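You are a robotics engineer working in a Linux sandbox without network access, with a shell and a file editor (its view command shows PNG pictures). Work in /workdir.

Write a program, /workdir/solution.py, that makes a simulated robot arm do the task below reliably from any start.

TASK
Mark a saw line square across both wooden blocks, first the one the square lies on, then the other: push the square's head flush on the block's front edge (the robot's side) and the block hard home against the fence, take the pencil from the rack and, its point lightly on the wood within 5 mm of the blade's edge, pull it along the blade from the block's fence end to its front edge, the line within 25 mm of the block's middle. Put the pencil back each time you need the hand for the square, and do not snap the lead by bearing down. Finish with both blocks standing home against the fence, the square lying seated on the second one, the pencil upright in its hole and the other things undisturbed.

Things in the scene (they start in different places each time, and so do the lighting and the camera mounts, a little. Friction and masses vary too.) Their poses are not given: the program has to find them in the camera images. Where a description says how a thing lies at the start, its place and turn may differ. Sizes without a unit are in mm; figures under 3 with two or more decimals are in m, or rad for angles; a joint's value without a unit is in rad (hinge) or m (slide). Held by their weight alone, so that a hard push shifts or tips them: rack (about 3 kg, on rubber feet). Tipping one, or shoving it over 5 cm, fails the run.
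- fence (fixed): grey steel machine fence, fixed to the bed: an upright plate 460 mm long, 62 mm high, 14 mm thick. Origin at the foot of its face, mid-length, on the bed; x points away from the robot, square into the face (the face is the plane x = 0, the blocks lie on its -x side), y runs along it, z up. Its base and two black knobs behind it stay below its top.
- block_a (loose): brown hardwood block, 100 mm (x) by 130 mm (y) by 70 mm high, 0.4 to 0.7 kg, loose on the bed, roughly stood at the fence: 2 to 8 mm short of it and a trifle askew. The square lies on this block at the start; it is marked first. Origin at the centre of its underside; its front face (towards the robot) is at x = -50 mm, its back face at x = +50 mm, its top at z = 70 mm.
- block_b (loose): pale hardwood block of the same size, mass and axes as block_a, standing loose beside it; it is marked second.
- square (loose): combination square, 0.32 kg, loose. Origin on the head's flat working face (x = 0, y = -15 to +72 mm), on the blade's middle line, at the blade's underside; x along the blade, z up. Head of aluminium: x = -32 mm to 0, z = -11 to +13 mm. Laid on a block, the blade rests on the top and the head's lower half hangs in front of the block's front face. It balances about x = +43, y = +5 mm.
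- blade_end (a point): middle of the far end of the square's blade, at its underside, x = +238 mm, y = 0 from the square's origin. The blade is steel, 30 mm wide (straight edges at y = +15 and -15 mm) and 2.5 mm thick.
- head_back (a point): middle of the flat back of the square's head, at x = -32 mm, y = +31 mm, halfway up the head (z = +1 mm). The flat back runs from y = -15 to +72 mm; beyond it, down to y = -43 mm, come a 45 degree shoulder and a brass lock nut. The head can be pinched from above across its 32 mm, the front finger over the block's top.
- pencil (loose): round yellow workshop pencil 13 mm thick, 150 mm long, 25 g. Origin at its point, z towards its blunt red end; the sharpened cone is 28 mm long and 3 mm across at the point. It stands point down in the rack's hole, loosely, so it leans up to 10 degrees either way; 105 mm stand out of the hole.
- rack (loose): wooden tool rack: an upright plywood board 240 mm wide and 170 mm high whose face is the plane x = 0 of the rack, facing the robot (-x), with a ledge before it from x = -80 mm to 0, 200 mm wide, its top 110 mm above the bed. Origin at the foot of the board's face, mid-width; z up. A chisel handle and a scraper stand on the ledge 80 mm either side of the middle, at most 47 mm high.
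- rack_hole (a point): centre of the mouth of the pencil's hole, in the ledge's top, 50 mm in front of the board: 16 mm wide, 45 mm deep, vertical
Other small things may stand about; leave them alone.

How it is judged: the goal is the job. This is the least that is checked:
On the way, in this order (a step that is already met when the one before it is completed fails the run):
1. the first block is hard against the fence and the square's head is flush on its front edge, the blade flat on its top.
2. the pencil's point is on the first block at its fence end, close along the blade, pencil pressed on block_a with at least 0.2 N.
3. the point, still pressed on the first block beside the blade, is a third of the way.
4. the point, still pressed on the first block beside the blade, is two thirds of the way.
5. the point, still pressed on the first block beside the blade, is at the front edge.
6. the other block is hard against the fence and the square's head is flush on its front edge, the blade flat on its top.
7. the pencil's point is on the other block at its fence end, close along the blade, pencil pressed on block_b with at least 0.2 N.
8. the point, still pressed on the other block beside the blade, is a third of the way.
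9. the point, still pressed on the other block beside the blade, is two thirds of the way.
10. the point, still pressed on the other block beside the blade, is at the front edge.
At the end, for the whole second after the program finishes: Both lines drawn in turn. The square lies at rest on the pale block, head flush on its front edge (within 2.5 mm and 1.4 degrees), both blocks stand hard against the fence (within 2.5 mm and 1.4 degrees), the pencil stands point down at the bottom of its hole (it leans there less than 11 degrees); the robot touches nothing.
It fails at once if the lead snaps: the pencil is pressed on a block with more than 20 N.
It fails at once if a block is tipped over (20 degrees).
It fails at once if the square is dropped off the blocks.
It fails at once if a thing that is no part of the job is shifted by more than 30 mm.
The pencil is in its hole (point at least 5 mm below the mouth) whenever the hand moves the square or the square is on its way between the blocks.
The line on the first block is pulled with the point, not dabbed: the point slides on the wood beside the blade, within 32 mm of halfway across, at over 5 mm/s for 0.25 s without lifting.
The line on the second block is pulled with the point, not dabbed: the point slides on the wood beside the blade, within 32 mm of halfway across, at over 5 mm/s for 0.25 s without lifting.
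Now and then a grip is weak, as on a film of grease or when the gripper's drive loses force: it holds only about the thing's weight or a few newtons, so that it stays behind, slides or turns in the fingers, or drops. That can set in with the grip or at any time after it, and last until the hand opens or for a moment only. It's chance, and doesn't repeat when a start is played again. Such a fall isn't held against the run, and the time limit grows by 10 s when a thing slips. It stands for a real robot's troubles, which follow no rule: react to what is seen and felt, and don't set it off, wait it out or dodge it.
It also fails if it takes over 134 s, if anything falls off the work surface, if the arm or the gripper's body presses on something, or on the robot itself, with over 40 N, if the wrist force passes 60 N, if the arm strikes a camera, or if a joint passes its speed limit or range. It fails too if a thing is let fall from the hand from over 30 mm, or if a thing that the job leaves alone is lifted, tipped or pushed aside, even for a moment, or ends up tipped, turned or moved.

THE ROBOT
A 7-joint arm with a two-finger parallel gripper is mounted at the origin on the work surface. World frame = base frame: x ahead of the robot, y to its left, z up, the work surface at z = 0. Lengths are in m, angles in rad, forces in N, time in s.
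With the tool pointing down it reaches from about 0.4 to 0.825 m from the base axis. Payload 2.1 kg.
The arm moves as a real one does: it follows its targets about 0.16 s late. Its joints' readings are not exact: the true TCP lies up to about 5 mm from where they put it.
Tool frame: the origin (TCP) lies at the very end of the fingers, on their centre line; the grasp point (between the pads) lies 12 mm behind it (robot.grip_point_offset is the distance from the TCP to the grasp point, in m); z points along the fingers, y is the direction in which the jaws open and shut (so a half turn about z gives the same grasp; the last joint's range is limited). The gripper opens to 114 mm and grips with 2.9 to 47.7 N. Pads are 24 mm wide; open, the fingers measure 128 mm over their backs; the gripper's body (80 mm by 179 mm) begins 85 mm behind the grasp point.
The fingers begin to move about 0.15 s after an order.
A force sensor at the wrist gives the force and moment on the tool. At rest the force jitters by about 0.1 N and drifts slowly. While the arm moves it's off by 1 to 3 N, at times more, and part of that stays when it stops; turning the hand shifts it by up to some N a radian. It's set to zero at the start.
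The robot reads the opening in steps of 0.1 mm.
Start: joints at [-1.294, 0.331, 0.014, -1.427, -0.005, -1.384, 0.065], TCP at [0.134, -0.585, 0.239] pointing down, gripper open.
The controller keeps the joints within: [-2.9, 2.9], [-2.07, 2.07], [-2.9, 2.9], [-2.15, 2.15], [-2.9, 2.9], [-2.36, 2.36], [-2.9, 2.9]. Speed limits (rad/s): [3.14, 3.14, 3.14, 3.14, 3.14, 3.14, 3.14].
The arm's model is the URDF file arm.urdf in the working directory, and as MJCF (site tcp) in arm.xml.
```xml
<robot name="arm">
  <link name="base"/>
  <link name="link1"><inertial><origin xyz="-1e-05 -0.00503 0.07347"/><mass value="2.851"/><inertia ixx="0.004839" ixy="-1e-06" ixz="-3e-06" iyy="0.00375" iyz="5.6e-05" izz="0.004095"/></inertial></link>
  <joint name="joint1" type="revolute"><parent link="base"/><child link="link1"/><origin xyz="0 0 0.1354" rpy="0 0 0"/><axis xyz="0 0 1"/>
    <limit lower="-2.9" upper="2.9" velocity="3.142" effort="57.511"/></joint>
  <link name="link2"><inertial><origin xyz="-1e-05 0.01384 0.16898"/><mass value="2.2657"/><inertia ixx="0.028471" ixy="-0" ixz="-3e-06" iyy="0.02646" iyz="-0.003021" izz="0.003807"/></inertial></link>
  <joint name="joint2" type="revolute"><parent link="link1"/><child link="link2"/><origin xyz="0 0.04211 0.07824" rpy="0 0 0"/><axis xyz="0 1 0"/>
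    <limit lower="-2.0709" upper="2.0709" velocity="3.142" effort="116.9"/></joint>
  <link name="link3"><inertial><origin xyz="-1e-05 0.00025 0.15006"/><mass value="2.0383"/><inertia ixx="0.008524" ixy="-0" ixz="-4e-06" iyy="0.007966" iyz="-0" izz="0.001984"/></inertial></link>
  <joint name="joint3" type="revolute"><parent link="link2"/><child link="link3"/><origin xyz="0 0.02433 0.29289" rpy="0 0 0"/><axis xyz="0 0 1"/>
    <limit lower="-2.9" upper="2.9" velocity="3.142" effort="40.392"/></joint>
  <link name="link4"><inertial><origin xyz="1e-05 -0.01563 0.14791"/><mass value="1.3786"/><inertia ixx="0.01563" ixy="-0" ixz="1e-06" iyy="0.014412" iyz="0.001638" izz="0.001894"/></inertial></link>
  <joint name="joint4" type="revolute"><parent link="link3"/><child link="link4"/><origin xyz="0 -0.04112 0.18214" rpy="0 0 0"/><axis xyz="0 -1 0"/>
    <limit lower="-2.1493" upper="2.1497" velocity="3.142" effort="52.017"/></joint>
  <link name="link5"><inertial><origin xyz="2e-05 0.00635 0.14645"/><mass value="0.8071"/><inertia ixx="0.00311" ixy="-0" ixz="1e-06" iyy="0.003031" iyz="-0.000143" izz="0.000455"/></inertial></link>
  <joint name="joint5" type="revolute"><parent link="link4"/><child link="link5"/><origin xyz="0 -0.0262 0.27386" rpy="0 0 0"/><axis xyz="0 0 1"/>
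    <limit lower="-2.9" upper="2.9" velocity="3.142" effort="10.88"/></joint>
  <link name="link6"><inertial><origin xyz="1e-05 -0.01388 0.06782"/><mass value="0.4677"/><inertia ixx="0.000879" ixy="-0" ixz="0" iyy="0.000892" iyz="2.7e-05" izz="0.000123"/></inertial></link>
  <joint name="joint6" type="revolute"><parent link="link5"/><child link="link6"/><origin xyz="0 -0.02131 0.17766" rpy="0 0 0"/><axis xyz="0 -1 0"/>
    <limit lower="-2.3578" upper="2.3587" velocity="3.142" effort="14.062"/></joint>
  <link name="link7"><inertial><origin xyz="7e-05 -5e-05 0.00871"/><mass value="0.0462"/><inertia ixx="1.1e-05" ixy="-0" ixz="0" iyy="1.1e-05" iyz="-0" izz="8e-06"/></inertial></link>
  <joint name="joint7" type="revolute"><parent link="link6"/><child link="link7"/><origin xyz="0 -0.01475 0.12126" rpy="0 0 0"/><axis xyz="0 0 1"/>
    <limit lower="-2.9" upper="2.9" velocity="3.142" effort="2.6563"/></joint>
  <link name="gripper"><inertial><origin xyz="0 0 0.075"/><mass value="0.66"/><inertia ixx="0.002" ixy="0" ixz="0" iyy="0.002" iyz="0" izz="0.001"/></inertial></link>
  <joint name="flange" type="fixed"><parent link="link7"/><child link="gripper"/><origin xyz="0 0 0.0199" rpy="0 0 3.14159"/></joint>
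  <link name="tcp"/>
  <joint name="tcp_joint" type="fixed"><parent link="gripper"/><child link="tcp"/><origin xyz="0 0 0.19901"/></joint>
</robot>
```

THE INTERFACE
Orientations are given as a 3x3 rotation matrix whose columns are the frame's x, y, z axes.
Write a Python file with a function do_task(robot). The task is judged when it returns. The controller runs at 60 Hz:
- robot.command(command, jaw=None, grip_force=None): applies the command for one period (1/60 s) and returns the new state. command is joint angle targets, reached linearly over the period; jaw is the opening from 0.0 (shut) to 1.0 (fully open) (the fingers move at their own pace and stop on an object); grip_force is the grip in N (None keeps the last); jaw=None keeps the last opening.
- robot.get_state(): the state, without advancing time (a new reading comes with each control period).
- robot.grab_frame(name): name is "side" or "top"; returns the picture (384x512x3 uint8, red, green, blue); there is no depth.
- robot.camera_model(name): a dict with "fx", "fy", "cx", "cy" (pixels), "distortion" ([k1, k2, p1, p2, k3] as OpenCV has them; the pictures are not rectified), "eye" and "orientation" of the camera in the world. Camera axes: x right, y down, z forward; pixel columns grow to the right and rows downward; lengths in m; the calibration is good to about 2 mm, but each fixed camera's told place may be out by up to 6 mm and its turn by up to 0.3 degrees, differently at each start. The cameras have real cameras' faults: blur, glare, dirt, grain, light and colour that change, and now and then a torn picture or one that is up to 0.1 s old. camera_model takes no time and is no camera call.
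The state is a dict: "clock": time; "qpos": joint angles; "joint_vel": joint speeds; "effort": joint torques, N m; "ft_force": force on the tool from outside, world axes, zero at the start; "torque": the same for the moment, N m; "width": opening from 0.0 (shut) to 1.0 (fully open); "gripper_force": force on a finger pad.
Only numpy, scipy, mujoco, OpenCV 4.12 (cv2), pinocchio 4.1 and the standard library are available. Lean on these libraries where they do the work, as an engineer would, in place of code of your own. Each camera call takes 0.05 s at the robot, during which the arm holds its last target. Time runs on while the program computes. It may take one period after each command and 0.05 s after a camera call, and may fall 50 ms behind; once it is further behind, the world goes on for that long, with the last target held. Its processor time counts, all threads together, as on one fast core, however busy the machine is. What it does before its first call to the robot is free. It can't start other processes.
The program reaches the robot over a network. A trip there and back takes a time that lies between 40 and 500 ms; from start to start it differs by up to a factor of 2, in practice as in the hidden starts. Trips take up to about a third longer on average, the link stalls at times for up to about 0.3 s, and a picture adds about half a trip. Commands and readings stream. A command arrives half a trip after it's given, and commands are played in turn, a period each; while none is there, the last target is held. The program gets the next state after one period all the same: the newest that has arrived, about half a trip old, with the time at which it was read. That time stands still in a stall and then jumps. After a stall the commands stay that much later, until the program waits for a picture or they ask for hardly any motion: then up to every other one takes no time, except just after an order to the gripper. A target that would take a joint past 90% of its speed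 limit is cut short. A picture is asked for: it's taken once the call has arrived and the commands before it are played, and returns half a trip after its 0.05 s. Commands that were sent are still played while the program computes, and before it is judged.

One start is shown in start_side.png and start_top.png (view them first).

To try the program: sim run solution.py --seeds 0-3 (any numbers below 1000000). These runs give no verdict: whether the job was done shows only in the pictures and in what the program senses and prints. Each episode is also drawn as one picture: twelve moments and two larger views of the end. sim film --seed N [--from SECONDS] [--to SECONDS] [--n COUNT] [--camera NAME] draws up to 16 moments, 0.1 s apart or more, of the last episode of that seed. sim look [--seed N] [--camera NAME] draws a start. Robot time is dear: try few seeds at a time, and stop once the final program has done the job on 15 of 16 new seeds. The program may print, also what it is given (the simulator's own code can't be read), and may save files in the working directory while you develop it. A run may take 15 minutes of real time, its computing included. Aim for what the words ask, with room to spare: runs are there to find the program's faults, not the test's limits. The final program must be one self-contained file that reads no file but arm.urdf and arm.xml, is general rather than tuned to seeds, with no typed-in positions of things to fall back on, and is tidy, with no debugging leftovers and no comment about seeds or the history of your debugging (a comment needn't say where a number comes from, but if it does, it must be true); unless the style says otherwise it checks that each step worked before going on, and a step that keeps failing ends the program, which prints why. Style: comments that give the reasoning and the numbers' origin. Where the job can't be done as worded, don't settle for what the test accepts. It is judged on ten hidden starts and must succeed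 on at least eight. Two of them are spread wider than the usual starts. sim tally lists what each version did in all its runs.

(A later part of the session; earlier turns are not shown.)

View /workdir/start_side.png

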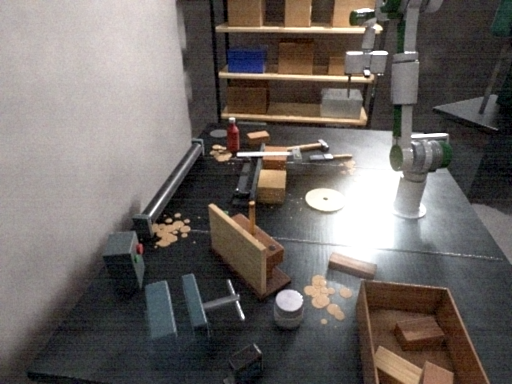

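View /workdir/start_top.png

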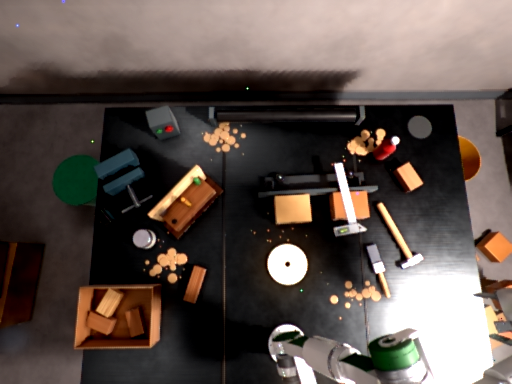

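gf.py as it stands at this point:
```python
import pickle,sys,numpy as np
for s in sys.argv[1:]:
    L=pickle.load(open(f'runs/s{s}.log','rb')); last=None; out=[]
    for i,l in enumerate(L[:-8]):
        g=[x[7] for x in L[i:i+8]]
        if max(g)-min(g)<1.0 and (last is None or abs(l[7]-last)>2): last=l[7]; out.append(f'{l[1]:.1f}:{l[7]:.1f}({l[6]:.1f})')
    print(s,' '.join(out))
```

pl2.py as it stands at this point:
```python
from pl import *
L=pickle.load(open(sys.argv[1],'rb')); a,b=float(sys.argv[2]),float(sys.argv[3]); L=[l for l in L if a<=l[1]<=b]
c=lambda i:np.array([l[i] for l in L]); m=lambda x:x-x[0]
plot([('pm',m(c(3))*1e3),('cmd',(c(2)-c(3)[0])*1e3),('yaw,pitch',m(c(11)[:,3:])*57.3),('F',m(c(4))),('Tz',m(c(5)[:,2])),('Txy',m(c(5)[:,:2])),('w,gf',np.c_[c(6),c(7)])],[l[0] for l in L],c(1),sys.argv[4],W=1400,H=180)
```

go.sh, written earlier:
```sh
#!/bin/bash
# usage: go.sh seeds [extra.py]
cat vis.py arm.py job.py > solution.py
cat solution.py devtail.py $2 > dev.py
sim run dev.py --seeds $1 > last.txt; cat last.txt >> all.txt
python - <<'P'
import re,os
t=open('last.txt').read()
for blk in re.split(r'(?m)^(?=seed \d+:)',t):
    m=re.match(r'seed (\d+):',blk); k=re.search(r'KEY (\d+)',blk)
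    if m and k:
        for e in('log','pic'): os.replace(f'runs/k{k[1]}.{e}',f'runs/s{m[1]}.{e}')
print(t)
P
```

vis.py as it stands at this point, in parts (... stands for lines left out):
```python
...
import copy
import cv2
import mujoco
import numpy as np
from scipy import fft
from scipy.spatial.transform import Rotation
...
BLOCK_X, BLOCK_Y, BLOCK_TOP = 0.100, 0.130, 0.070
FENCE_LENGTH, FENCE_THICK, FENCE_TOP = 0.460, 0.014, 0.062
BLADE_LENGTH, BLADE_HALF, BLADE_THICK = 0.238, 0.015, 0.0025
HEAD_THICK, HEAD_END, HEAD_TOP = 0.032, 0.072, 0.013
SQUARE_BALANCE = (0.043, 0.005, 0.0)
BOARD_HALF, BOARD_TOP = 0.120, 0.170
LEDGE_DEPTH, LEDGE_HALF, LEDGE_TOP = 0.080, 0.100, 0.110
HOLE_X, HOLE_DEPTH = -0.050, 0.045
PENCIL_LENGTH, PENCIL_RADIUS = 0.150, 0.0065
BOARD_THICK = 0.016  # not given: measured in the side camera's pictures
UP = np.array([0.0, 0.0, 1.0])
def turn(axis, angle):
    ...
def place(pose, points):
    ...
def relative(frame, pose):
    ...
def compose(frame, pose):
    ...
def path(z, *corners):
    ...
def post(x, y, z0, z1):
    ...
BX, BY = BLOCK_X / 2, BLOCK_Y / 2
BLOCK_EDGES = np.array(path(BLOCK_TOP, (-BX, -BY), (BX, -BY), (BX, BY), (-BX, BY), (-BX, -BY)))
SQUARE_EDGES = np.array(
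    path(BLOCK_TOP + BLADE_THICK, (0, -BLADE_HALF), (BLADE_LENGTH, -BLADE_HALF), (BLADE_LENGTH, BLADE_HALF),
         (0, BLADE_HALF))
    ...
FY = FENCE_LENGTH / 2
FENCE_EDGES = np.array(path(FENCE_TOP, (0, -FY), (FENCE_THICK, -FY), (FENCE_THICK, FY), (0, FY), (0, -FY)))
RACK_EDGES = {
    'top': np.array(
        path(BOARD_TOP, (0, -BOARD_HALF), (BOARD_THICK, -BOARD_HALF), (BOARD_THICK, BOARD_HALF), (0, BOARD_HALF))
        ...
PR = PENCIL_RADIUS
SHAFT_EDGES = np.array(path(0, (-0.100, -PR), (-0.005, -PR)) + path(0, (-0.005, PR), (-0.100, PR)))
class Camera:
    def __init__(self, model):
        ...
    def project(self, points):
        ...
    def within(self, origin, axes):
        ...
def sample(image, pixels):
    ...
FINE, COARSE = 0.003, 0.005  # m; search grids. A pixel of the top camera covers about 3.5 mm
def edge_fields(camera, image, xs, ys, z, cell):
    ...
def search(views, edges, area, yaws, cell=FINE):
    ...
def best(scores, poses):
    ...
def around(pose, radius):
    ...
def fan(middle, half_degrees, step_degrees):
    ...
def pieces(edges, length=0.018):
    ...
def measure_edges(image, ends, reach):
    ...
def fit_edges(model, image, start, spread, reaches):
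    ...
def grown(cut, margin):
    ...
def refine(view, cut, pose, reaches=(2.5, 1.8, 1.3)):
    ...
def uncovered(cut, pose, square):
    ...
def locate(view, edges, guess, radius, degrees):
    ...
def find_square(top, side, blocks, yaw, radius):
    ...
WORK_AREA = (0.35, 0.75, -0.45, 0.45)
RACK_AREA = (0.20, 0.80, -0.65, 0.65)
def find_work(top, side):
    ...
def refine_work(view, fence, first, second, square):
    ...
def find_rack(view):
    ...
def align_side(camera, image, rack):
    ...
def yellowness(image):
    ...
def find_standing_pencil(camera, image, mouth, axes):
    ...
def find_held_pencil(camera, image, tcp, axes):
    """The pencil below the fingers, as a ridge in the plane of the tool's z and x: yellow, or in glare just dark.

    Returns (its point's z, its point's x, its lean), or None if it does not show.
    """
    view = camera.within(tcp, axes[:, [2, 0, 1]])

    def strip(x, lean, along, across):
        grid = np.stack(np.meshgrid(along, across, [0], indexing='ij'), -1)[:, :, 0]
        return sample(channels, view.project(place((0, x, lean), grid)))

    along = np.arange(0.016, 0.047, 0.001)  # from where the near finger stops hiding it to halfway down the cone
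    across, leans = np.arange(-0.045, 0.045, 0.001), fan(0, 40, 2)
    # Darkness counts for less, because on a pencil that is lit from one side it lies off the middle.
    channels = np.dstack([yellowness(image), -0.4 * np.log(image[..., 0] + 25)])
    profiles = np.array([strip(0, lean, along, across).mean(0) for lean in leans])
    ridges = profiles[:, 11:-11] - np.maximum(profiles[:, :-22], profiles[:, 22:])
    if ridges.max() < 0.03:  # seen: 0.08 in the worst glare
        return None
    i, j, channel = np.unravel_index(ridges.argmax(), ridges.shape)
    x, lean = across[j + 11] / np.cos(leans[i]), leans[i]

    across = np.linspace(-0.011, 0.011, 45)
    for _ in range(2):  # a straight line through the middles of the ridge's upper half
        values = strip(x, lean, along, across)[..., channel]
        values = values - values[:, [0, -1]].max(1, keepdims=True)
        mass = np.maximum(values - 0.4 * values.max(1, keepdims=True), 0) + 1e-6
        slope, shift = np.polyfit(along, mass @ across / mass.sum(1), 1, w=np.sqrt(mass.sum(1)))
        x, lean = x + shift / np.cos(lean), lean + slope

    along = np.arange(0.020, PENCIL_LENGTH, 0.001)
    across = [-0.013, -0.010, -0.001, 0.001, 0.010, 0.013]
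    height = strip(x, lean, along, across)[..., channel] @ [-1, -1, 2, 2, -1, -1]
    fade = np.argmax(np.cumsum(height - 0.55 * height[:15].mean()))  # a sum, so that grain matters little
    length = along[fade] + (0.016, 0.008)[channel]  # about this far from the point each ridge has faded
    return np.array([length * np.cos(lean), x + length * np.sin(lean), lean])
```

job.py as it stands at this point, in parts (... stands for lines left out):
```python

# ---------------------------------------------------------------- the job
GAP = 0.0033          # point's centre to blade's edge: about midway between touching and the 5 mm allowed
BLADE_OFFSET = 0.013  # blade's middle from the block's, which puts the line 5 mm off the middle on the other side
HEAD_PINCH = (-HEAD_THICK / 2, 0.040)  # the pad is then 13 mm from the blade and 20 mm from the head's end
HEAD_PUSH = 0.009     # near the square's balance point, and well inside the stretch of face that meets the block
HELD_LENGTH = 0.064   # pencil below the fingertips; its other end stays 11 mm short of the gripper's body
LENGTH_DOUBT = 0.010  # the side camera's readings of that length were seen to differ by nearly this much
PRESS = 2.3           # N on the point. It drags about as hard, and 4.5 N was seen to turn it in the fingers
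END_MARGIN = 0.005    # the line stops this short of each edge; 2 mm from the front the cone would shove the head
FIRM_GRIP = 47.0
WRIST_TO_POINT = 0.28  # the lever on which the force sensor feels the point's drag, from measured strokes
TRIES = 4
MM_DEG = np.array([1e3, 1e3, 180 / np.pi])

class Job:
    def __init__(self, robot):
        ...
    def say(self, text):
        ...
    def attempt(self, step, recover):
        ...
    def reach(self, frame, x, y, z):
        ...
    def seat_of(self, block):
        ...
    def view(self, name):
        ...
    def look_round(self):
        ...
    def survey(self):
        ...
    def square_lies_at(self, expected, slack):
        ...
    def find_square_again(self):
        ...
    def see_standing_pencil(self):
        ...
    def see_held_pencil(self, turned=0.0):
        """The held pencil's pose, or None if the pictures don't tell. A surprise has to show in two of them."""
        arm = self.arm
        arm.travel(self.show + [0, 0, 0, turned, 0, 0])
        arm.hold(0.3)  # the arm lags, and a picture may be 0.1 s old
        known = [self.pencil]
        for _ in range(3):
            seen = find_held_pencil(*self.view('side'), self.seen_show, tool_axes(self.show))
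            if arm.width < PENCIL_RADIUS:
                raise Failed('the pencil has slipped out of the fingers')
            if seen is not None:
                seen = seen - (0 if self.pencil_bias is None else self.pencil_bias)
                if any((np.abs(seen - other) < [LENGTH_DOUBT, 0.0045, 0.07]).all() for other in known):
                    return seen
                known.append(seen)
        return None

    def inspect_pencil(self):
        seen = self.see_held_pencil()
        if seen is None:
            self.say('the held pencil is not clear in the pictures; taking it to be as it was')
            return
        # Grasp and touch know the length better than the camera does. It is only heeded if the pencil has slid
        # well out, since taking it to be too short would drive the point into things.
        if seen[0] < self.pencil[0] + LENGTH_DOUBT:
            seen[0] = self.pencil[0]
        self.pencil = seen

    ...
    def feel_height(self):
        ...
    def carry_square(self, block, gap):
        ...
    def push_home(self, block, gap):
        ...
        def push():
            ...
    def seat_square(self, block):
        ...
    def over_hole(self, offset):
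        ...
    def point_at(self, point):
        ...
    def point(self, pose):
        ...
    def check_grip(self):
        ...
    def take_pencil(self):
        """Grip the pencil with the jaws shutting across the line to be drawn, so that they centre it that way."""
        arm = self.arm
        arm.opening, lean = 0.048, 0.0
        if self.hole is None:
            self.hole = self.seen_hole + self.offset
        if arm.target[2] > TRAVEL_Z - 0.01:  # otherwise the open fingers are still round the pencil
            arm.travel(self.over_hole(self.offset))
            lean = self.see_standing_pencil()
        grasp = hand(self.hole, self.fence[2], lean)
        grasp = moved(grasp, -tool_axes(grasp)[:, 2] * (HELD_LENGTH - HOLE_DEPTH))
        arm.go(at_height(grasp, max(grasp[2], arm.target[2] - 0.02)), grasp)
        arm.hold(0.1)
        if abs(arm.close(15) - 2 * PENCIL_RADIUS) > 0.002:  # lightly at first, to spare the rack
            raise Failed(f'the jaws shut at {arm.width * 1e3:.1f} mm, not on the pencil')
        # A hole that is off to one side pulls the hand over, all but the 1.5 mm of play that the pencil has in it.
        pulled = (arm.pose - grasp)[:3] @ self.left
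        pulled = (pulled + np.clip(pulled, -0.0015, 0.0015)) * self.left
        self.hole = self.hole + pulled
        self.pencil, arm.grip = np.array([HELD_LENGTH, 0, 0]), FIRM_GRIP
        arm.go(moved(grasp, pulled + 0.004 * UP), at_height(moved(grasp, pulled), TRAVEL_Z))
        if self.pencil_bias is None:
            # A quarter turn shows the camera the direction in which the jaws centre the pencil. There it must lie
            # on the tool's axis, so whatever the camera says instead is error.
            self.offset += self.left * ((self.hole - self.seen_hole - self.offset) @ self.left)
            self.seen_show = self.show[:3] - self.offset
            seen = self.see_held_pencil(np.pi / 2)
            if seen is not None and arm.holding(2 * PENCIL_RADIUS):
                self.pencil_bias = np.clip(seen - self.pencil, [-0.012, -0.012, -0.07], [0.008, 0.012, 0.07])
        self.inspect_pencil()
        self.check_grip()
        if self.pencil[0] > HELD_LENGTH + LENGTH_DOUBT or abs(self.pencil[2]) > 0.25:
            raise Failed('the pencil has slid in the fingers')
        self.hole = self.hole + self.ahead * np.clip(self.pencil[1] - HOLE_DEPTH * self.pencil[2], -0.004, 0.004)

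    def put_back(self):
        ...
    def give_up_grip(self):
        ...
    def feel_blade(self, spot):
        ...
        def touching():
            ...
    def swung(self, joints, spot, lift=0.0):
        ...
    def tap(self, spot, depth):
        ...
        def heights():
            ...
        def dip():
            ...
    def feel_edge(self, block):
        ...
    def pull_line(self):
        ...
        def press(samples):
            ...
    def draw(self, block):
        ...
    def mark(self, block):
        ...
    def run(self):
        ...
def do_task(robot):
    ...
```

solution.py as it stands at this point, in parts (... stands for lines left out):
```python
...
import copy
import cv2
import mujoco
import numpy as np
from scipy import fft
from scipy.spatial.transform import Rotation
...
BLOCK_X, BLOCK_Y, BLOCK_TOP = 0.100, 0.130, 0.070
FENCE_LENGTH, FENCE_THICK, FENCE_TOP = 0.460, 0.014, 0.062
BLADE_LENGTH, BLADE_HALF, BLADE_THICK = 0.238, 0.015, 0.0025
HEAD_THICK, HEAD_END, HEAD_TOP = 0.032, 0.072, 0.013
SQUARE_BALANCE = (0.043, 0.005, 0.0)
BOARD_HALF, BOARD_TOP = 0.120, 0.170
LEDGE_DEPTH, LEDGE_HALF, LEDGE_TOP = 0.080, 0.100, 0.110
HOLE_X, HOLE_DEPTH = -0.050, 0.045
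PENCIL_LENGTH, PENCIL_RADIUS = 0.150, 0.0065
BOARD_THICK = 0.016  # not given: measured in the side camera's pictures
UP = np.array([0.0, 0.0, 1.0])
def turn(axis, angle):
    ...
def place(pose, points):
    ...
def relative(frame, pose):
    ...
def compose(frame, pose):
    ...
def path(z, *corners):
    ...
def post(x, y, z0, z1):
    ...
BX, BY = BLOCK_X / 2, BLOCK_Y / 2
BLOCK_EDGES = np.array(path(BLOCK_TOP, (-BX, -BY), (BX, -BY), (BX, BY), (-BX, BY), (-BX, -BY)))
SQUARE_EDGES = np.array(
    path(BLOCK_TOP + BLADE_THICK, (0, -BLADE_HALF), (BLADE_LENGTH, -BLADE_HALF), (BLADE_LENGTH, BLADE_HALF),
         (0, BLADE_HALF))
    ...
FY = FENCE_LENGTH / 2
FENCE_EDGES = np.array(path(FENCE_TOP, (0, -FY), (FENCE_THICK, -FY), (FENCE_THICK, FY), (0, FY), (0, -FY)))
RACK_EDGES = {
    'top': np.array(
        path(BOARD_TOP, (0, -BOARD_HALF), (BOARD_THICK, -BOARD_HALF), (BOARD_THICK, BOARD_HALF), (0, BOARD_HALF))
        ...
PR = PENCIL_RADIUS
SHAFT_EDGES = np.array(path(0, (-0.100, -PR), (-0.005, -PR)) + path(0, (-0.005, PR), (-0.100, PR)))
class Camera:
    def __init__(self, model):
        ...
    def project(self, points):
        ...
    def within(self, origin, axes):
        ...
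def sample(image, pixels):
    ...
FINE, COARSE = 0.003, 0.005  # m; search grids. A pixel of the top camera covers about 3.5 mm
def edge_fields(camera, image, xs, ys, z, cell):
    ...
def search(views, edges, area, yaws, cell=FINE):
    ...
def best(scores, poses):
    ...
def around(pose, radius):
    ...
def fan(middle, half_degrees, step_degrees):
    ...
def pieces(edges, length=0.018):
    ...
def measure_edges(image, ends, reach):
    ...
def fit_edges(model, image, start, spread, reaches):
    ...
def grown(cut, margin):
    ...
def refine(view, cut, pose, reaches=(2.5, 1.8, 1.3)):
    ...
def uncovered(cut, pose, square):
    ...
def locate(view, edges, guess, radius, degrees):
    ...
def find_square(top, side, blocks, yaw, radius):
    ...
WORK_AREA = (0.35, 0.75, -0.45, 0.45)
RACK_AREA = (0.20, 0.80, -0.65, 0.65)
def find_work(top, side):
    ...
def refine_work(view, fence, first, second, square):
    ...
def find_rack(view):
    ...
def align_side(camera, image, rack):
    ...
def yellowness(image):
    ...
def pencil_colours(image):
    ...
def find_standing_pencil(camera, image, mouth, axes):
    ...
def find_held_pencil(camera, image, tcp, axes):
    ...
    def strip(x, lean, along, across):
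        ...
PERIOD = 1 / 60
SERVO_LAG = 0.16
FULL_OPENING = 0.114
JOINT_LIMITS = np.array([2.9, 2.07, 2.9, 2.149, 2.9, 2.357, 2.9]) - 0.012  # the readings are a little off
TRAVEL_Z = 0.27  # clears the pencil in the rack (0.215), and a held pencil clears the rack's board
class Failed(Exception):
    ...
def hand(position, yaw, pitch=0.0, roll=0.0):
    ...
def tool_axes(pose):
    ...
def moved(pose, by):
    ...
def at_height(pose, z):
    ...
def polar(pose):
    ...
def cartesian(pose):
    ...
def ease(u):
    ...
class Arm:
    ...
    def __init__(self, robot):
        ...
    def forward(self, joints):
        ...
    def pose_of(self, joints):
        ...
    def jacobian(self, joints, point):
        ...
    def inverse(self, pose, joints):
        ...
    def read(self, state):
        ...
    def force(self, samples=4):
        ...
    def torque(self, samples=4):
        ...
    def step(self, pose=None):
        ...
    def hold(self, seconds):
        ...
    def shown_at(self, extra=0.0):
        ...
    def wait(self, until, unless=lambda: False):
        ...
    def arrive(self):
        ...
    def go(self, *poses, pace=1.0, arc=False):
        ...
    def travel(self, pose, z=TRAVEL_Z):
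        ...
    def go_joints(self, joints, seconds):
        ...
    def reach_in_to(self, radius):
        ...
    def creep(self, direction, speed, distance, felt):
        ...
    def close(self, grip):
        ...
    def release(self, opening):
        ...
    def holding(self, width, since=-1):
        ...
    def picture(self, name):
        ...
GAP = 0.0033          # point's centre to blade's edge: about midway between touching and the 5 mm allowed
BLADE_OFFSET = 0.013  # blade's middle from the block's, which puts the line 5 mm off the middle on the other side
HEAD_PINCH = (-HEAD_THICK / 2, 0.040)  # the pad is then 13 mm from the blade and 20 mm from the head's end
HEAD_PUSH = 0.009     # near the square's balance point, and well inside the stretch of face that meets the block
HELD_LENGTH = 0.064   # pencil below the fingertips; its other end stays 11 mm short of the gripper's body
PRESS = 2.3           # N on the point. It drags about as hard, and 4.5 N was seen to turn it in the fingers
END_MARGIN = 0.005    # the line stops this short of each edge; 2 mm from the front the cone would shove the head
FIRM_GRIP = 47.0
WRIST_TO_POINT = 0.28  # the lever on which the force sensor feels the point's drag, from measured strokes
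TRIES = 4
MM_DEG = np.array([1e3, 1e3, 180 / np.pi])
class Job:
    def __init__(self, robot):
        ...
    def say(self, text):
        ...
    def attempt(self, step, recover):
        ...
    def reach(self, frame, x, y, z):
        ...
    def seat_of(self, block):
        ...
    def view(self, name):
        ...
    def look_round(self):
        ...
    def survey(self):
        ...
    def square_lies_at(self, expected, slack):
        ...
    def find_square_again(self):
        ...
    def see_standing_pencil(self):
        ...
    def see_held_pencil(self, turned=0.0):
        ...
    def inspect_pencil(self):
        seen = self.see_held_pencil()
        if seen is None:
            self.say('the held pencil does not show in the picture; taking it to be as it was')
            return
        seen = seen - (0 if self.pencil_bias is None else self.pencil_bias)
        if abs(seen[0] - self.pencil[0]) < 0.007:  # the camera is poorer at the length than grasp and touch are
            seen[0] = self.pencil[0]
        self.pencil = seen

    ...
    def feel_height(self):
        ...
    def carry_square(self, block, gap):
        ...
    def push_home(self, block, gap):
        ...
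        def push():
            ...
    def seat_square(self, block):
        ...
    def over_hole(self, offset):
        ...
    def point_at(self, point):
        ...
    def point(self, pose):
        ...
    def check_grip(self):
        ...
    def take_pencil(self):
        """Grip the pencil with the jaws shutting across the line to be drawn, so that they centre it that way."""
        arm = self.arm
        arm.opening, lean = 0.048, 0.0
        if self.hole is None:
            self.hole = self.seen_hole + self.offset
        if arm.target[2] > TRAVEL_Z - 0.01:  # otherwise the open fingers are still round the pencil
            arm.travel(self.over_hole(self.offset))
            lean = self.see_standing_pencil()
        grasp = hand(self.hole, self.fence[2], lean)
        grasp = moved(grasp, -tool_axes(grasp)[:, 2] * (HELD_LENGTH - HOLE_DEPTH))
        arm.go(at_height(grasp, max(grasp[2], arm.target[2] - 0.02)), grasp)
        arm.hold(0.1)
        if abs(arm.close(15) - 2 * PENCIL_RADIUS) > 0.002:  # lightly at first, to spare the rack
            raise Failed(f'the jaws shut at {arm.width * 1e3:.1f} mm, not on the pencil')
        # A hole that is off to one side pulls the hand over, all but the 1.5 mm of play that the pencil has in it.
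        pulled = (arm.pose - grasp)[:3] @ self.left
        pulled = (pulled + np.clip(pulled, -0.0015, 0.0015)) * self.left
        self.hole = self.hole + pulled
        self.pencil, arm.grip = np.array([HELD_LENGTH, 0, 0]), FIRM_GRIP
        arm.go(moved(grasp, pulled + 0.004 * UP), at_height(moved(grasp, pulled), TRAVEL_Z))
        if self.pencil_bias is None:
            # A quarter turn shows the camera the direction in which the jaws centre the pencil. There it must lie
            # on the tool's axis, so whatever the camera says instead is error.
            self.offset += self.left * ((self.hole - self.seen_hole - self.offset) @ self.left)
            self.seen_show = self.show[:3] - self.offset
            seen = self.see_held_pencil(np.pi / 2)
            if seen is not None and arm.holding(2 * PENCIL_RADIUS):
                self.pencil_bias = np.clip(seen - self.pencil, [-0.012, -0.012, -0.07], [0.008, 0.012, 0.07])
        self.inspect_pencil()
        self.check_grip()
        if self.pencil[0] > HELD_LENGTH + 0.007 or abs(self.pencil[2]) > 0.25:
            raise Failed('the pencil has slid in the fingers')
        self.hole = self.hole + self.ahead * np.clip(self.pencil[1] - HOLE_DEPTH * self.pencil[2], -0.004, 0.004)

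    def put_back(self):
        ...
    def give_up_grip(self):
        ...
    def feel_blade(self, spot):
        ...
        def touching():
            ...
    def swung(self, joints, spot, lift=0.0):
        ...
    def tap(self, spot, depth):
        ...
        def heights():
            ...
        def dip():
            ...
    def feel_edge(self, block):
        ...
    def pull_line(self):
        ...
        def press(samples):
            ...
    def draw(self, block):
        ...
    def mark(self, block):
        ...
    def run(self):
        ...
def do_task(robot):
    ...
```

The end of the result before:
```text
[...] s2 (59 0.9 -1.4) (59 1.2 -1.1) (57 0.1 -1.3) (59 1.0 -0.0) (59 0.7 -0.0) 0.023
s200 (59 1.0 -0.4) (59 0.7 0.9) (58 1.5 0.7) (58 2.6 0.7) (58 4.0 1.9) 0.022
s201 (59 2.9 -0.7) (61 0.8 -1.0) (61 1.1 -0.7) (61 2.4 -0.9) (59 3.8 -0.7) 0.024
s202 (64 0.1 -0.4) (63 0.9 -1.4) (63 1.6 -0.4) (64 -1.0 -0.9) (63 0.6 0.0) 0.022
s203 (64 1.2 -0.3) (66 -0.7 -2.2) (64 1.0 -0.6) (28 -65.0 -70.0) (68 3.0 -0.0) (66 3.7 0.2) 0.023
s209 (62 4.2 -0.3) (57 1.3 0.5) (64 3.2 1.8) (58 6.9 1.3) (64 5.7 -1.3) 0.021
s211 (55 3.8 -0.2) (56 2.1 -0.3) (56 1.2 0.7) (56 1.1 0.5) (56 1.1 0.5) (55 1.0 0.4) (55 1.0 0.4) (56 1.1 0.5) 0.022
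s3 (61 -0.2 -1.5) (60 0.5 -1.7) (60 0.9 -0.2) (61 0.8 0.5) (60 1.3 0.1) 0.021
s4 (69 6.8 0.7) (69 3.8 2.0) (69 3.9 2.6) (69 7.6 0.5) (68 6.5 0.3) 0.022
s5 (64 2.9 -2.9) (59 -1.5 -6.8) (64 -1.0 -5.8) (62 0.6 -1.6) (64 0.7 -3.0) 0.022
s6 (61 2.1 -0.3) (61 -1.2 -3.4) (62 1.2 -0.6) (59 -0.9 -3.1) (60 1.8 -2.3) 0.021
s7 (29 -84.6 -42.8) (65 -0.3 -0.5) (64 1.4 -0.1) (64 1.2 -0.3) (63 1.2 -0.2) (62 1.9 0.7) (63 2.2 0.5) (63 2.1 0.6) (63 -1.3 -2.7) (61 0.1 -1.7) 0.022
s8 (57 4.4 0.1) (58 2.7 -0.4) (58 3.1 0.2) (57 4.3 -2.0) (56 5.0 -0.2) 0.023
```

```bash
cd /workdir && python - <<'E'
def sub(s,a,b):
    assert s.count(a)==1,a
    return s.replace(a,b)
s=open('vis.py').read()
s=sub(s,"(0.016, 0.008)[channel]  # about this far from the point each ridge has faded","(0.016, 0.006)[channel]  # each ridge fades about this far from the point")
open('vis.py','w').write(s)
s=open('job.py').read()
s=sub(s,"LENGTH_DOUBT = 0.010  # the side camera's readings of that length were seen to differ by nearly this much\n","")
s=sub(s,"< [LENGTH_DOUBT, 0.0045, 0.07]","< [0.011, 0.0045, 0.07]")
s=sub(s,s[s.index("        # Grasp and touch know"):s.index("        self.pencil = seen\n")],
'''        # Grasp and touch know the length better than the camera, which is often 7 mm out. It is only heeded if the
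        # pencil has slid further out than that: to take it for too short would drive the point into things.
        seen[0] = max(self.pencil[0], seen[0] - 0.007)
''')
s=sub(s,"HELD_LENGTH + LENGTH_DOUBT or","HELD_LENGTH + 0.008 or")
s=sub(s,"[-0.012, -0.012, -0.07], [0.008, 0.012, 0.07]","[-0.007, -0.012, -0.07], [0.008, 0.012, 0.07]")
open('job.py','w').write(s)
E
./go.sh 211,214,215,216; awk 'length>120' solution.py
```

```text
seed 211: ran (94.94 s, 0.77 s of it while the program computed)
  peaks (forces smoothed over 0.04 s; joint_speed as a share of its limit): {'wrist_N': 20.45, 'joint_speed': 0.65}
  printed:
       1.4 s     . standing -0.5 0.48
      18.3 s     . square [-0.84, -2.63, 0.2] 0.87
      18.7 s     . standing -0.2 0.44
      23.8 s     . held [52.0, 3.4, -0.7]
      24.2 s     . held [55.0, 2.2, -0.6]
      26.4 s     . held [53.0, 1.0, 0.2]
      32.5 s     . tap cmd-lowest y,z [1.82, 1.38] y -24.26 F 1.8
      33.9 s     . tap cmd-lowest y,z [0.05, 0.28] y -21.11 F 4.1
      35.3 s     . tap cmd-lowest y,z [-0.15, 0.46] y -22.48 F 5.6
      35.3 s     . edge -22.32 L 63.5 offset [11.3, 2.4, 3.1] trip 0.26 q3 0.02
      43.1 s  line pulled with 1.5 to 3.2 N, 2.8 to 3.6 mm from the edge as felt
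      45.6 s     . held [54.0, 1.5, 1.1]
      46.0 s     . square [0.01, 0.01, -0.0] 0.87
      51.0 s     . standing -3.4 0.46
      51.0 s  first block marked
      63.5 s     . square [-0.35, 3.78, -0.22] 0.64
      63.9 s     . standing -3.5 0.41
      68.5 s     . held [54.0, 3.9, 0.4]
      74.7 s     . tap cmd-lowest y,z [0.84, 0.36] y -240.21 F 3.2
      76.2 s     . tap cmd-lowest y,z [0.21, 1.06] y -242.11 F 0.8
      77.6 s     . tap cmd-lowest y,z [0.68, 1.26] y -241.86 F 0.7
      77.6 s     . edge -239.99 L 63.7 offset [10.9, -0.9, 3.1] trip 0.26 q3 0.02
      85.2 s  line pulled with 1.4 to 3.0 N, 2.5 to 3.5 mm from the edge as felt
      87.9 s     . held [51.0, 4.9, 0.2]
      88.4 s     . square [0.1, -0.22, 0.05] 0.66
      93.3 s     . standing -3.7 0.42
      93.3 s  second block marked
    KEY 3169506
seed 214: ran (108.27 s, 0.83 s of it while the program computed)
  peaks (forces smoothed over 0.04 s; joint_speed as a share of its limit): {'wrist_N': 19.79, 'joint_speed': 0.66}
  printed:
       1.8 s     . standing 0.7 0.79
      19.4 s     . square [-0.14, -2.64, -0.36] 0.45
      20.0 s     . standing 0.4 0.79
      25.3 s     . held [58.0, 2.4, -0.9]
      27.6 s     . held [60.0, 1.3, 0.2]
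      27.6 s  trying again, because the grip on the pencil has gone slack
      35.0 s     . held [59.0, 1.8, -1.4]
      41.8 s     . tap cmd-lowest y,z [0.12, 0.38] y -237.17 F 5.7
      43.2 s     . tap cmd-lowest y,z [0.14, 0.37] y -240.41 F 5.4
      44.7 s     . tap cmd-lowest y,z [0.35, 1.49] y -243.86 F 0.4
      46.3 s     . tap cmd-lowest y,z [0.53, 1.46] y -242.62 F 0.1
      47.8 s     . tap cmd-lowest y,z [1.19, 1.38] y -242.66 F 1.1
      49.3 s     . tap cmd-lowest y,z [0.83, 1.42] y -242.30 F 2.7
      49.3 s     . edge -240.31 L 63.1 offset [7.2, -0.3, 3.3] trip 0.32 q3 -0.26
      57.0 s  line pulled with 1.8 to 3.8 N, 3.1 to 3.3 mm from the edge as felt
      59.8 s     . held [60.0, 2.9, -2.1]
      60.3 s     . square [-0.03, -0.03, -0.02] 0.45
      65.4 s     . standing -3.9 0.77
      65.4 s  first block marked
      78.5 s     . square [-0.02, -5.06, 0.09] 0.49
      79.0 s     . standing -4.5 0.76
      83.7 s     . held [62.0, 2.8, 0.7]
      89.3 s     . tap cmd-lowest y,z [0.76, 1.73] y -27.89 F 0.8
      90.8 s     . tap cmd-lowest y,z [-0.03, -0.02] y -26.06 F 6.0
      90.8 s     . edge -25.93 L 67.6 offset [8.1, 2.3, 3.3] trip 0.33 q3 -0.26
      98.4 s  line pulled with 1.6 to 4.8 N, 2.1 to 3.4 mm from the edge as felt
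     101.0 s     . held [63.0, 4.4, 1.7]
     101.6 s     . square [-0.01, 0.04, -0.01] 0.51
     106.6 s     . standing -2.9 0.75
     106.6 s  second block marked
    KEY 3207222
seed 215: ran (105.56 s, 0.97 s of it while the program computed)
  peaks (forces smoothed over 0.04 s; joint_speed as a share of its limit): {'wrist_N': 21.38, 'joint_speed': 0.66}
  printed:
       1.8 s     . standing 3.5 0.57
      10.6 s  trying again, because the hand does not carry the square
      26.8 s     . square [-0.22, -2.37, 0.16] 0.75
      27.4 s     . standing 2.5 0.58
      32.7 s     . held [63.0, 4.8, 0.3]
      33.2 s     . held [65.0, 5.0, 0.4]
      35.4 s     . held [62.9, -0.5, -2.4]
      36.0 s     . held [62.9, -0.5, -2.4]
      42.3 s     . tap cmd-lowest y,z [1.17, 1.59] y 31.55 F 4.0
      43.8 s     . tap cmd-lowest y,z [-0.43, 0.33] y 35.18 F 4.2
      45.3 s     . tap cmd-lowest y,z [-0.03, 0.49] y 33.44 F 5.3
      45.3 s     . edge 33.54 L 63.5 offset [5.7, -1.7, 3.2] trip 0.33 q3 0.02
      53.1 s  line pulled with 1.5 to 3.1 N, 3.0 to 3.5 mm from the edge as felt
      55.6 s     . held [63.0, 0.8, -2.3]
      56.2 s     . square [-0.08, 0.03, -0.01] 0.76
      61.3 s     . standing 2.1 0.55
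      61.3 s  first block marked
      74.3 s     . square [-0.44, 3.49, -0.16] 0.55
      74.8 s     . standing -0.1 0.57
      79.6 s     . held [64.9, 4.2, -2.5]
      86.2 s     . tap cmd-lowest y,z [0.05, 0.17] y -165.64 F 4.5
      87.8 s     . tap cmd-lowest y,z [0.26, 1.46] y -167.60 F 0.6
      87.8 s     . edge -165.57 L 63.3 offset [5.6, -4.3, 3.2] trip 0.34 q3 0.02
      95.4 s  line pulled with 2.0 to 3.5 N, 3.1 to 3.5 mm from the edge as felt
      98.2 s     . held [65.0, 6.1, -0.5]
      98.7 s     . square [-0.07, -0.35, 0.11] 0.55
     103.9 s     . standing 0.3 0.59
     103.9 s  second block marked
    KEY 3005213
seed 216: ran (91.78 s, 0.79 s of it while the program computed)
  peaks (forces smoothed over 0.04 s; joint_speed as a share of its limit): {'wrist_N': 18.04, 'joint_speed': 0.66}
  printed:
       1.4 s     . standing 0.9 0.49
      17.6 s     . square [-1.06, -0.49, 0.19] 0.79
      18.0 s     . standing 2.6 0.48
      23.1 s     . held [62.0, 0.1, -0.7]
      25.2 s     . held [60.9, 0.8, -2.9]
      31.4 s     . tap cmd-lowest y,z [1.02, 1.73] y -285.62 F 0.7
      32.8 s     . tap cmd-lowest y,z [-1.05, 0.2] y -281.38 F 4.0
      34.2 s     . tap cmd-lowest y,z [0.57, 0.41] y -284.02 F 3.7
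      34.2 s     . edge -283.77 L 63.9 offset [3.4, -4.1, 3.3] trip 0.25 q3 0.02
      41.9 s  line pulled with 1.5 to 3.4 N, 3.0 to 3.4 mm from the edge as felt
      44.6 s     . held [59.9, 2.6, -2.3]
      44.9 s     . square [-0.18, -0.15, 0.11] 0.81
      50.0 s     . standing -6.4 0.46
      50.0 s  first block marked
      62.4 s     . square [-2.36, -2.48, 0.02] 0.85
      62.8 s     . standing -6.3 0.45
      67.4 s     . held [61.0, 1.2, -0.5]
      73.3 s     . tap cmd-lowest y,z [1.06, 1.53] y -50.04 F 0.4
      74.7 s     . tap cmd-lowest y,z [0.11, 0.36] y -48.34 F 4.4
      74.7 s     . edge -48.14 L 63.8 offset [4.8, -2.8, 3.3] trip 0.24 q3 0.02
      82.3 s  line pulled with 1.4 to 3.1 N, 3.2 to 3.5 mm from the edge as felt
      84.8 s     . held [59.0, 5.1, 1.7]
      85.2 s     . square [-0.18, 0.3, -0.01] 0.76
      90.2 s     . standing -1.5 0.44
      90.2 s  second block marked
    KEY 3339783
seed 211 drawn, picture: /workdir/pics/film_62_211.png
seed 214 drawn, picture: /workdir/pics/film_62_214.png
seed 215 drawn, picture: /workdir/pics/film_62_215.png
seed 216 drawn, picture: /workdir/pics/film_62_216.png
4 run
```

```bash
cd /workdir && python gf.py 214 215; python pl2.py runs/s214.log 80 99 m.png; python pl2.py runs/s215.log 7 12 e.png
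```

View /workdir/m.png

View /workdir/e.png

```text
214 1.8:0.0(114.0) 7.1:8.5(113.9) 7.4:0.3(114.0) 9.2:46.7(32.0) 11.7:0.1(32.9) 15.0:2.1(114.0) 15.7:4.2(114.0) 16.0:6.3(114.0) 16.3:8.3(114.0) 17.2:0.3(114.0) 22.0:15.7(12.7) 22.5:47.0(12.1) 31.4:0.0(13.6) 32.5:15.0(12.6) 32.9:47.0(12.1) 64.2:0.0(13.6) 69.1:47.0(31.8) 72.0:0.8(32.3) 74.5:2.8(114.0) 75.1:4.9(114.0) 75.4:7.1(114.0) 75.7:9.2(114.0) 76.4:1.0(114.0) 81.0:15.5(12.7) 81.5:47.0(12.1) 84.5:3.2(12.9) 84.7:47.1(12.1) 105.4:0.0(13.0)
215 1.9:0.0(114.0) 6.8:7.2(113.9) 7.2:0.8(114.0) 9.1:46.9(31.8) 9.3:7.9(32.1) 11.1:0.0(32.2) 17.3:46.9(31.8) 19.9:0.0(32.8) 22.9:2.1(114.0) 23.5:4.1(114.0) 23.8:6.4(114.0) 24.0:8.6(114.0) 24.9:0.7(114.0) 29.4:15.0(12.6) 29.9:47.1(12.3) 60.1:0.0(13.0) 64.7:47.0(31.8) 67.6:0.1(32.3) 70.1:2.3(114.0) 70.7:4.4(114.0) 71.1:7.4(114.0) 71.4:9.5(114.0) 72.1:0.8(114.0) 76.9:15.0(12.6) 77.3:47.0(12.1) 102.7:0.0(13.0)
```

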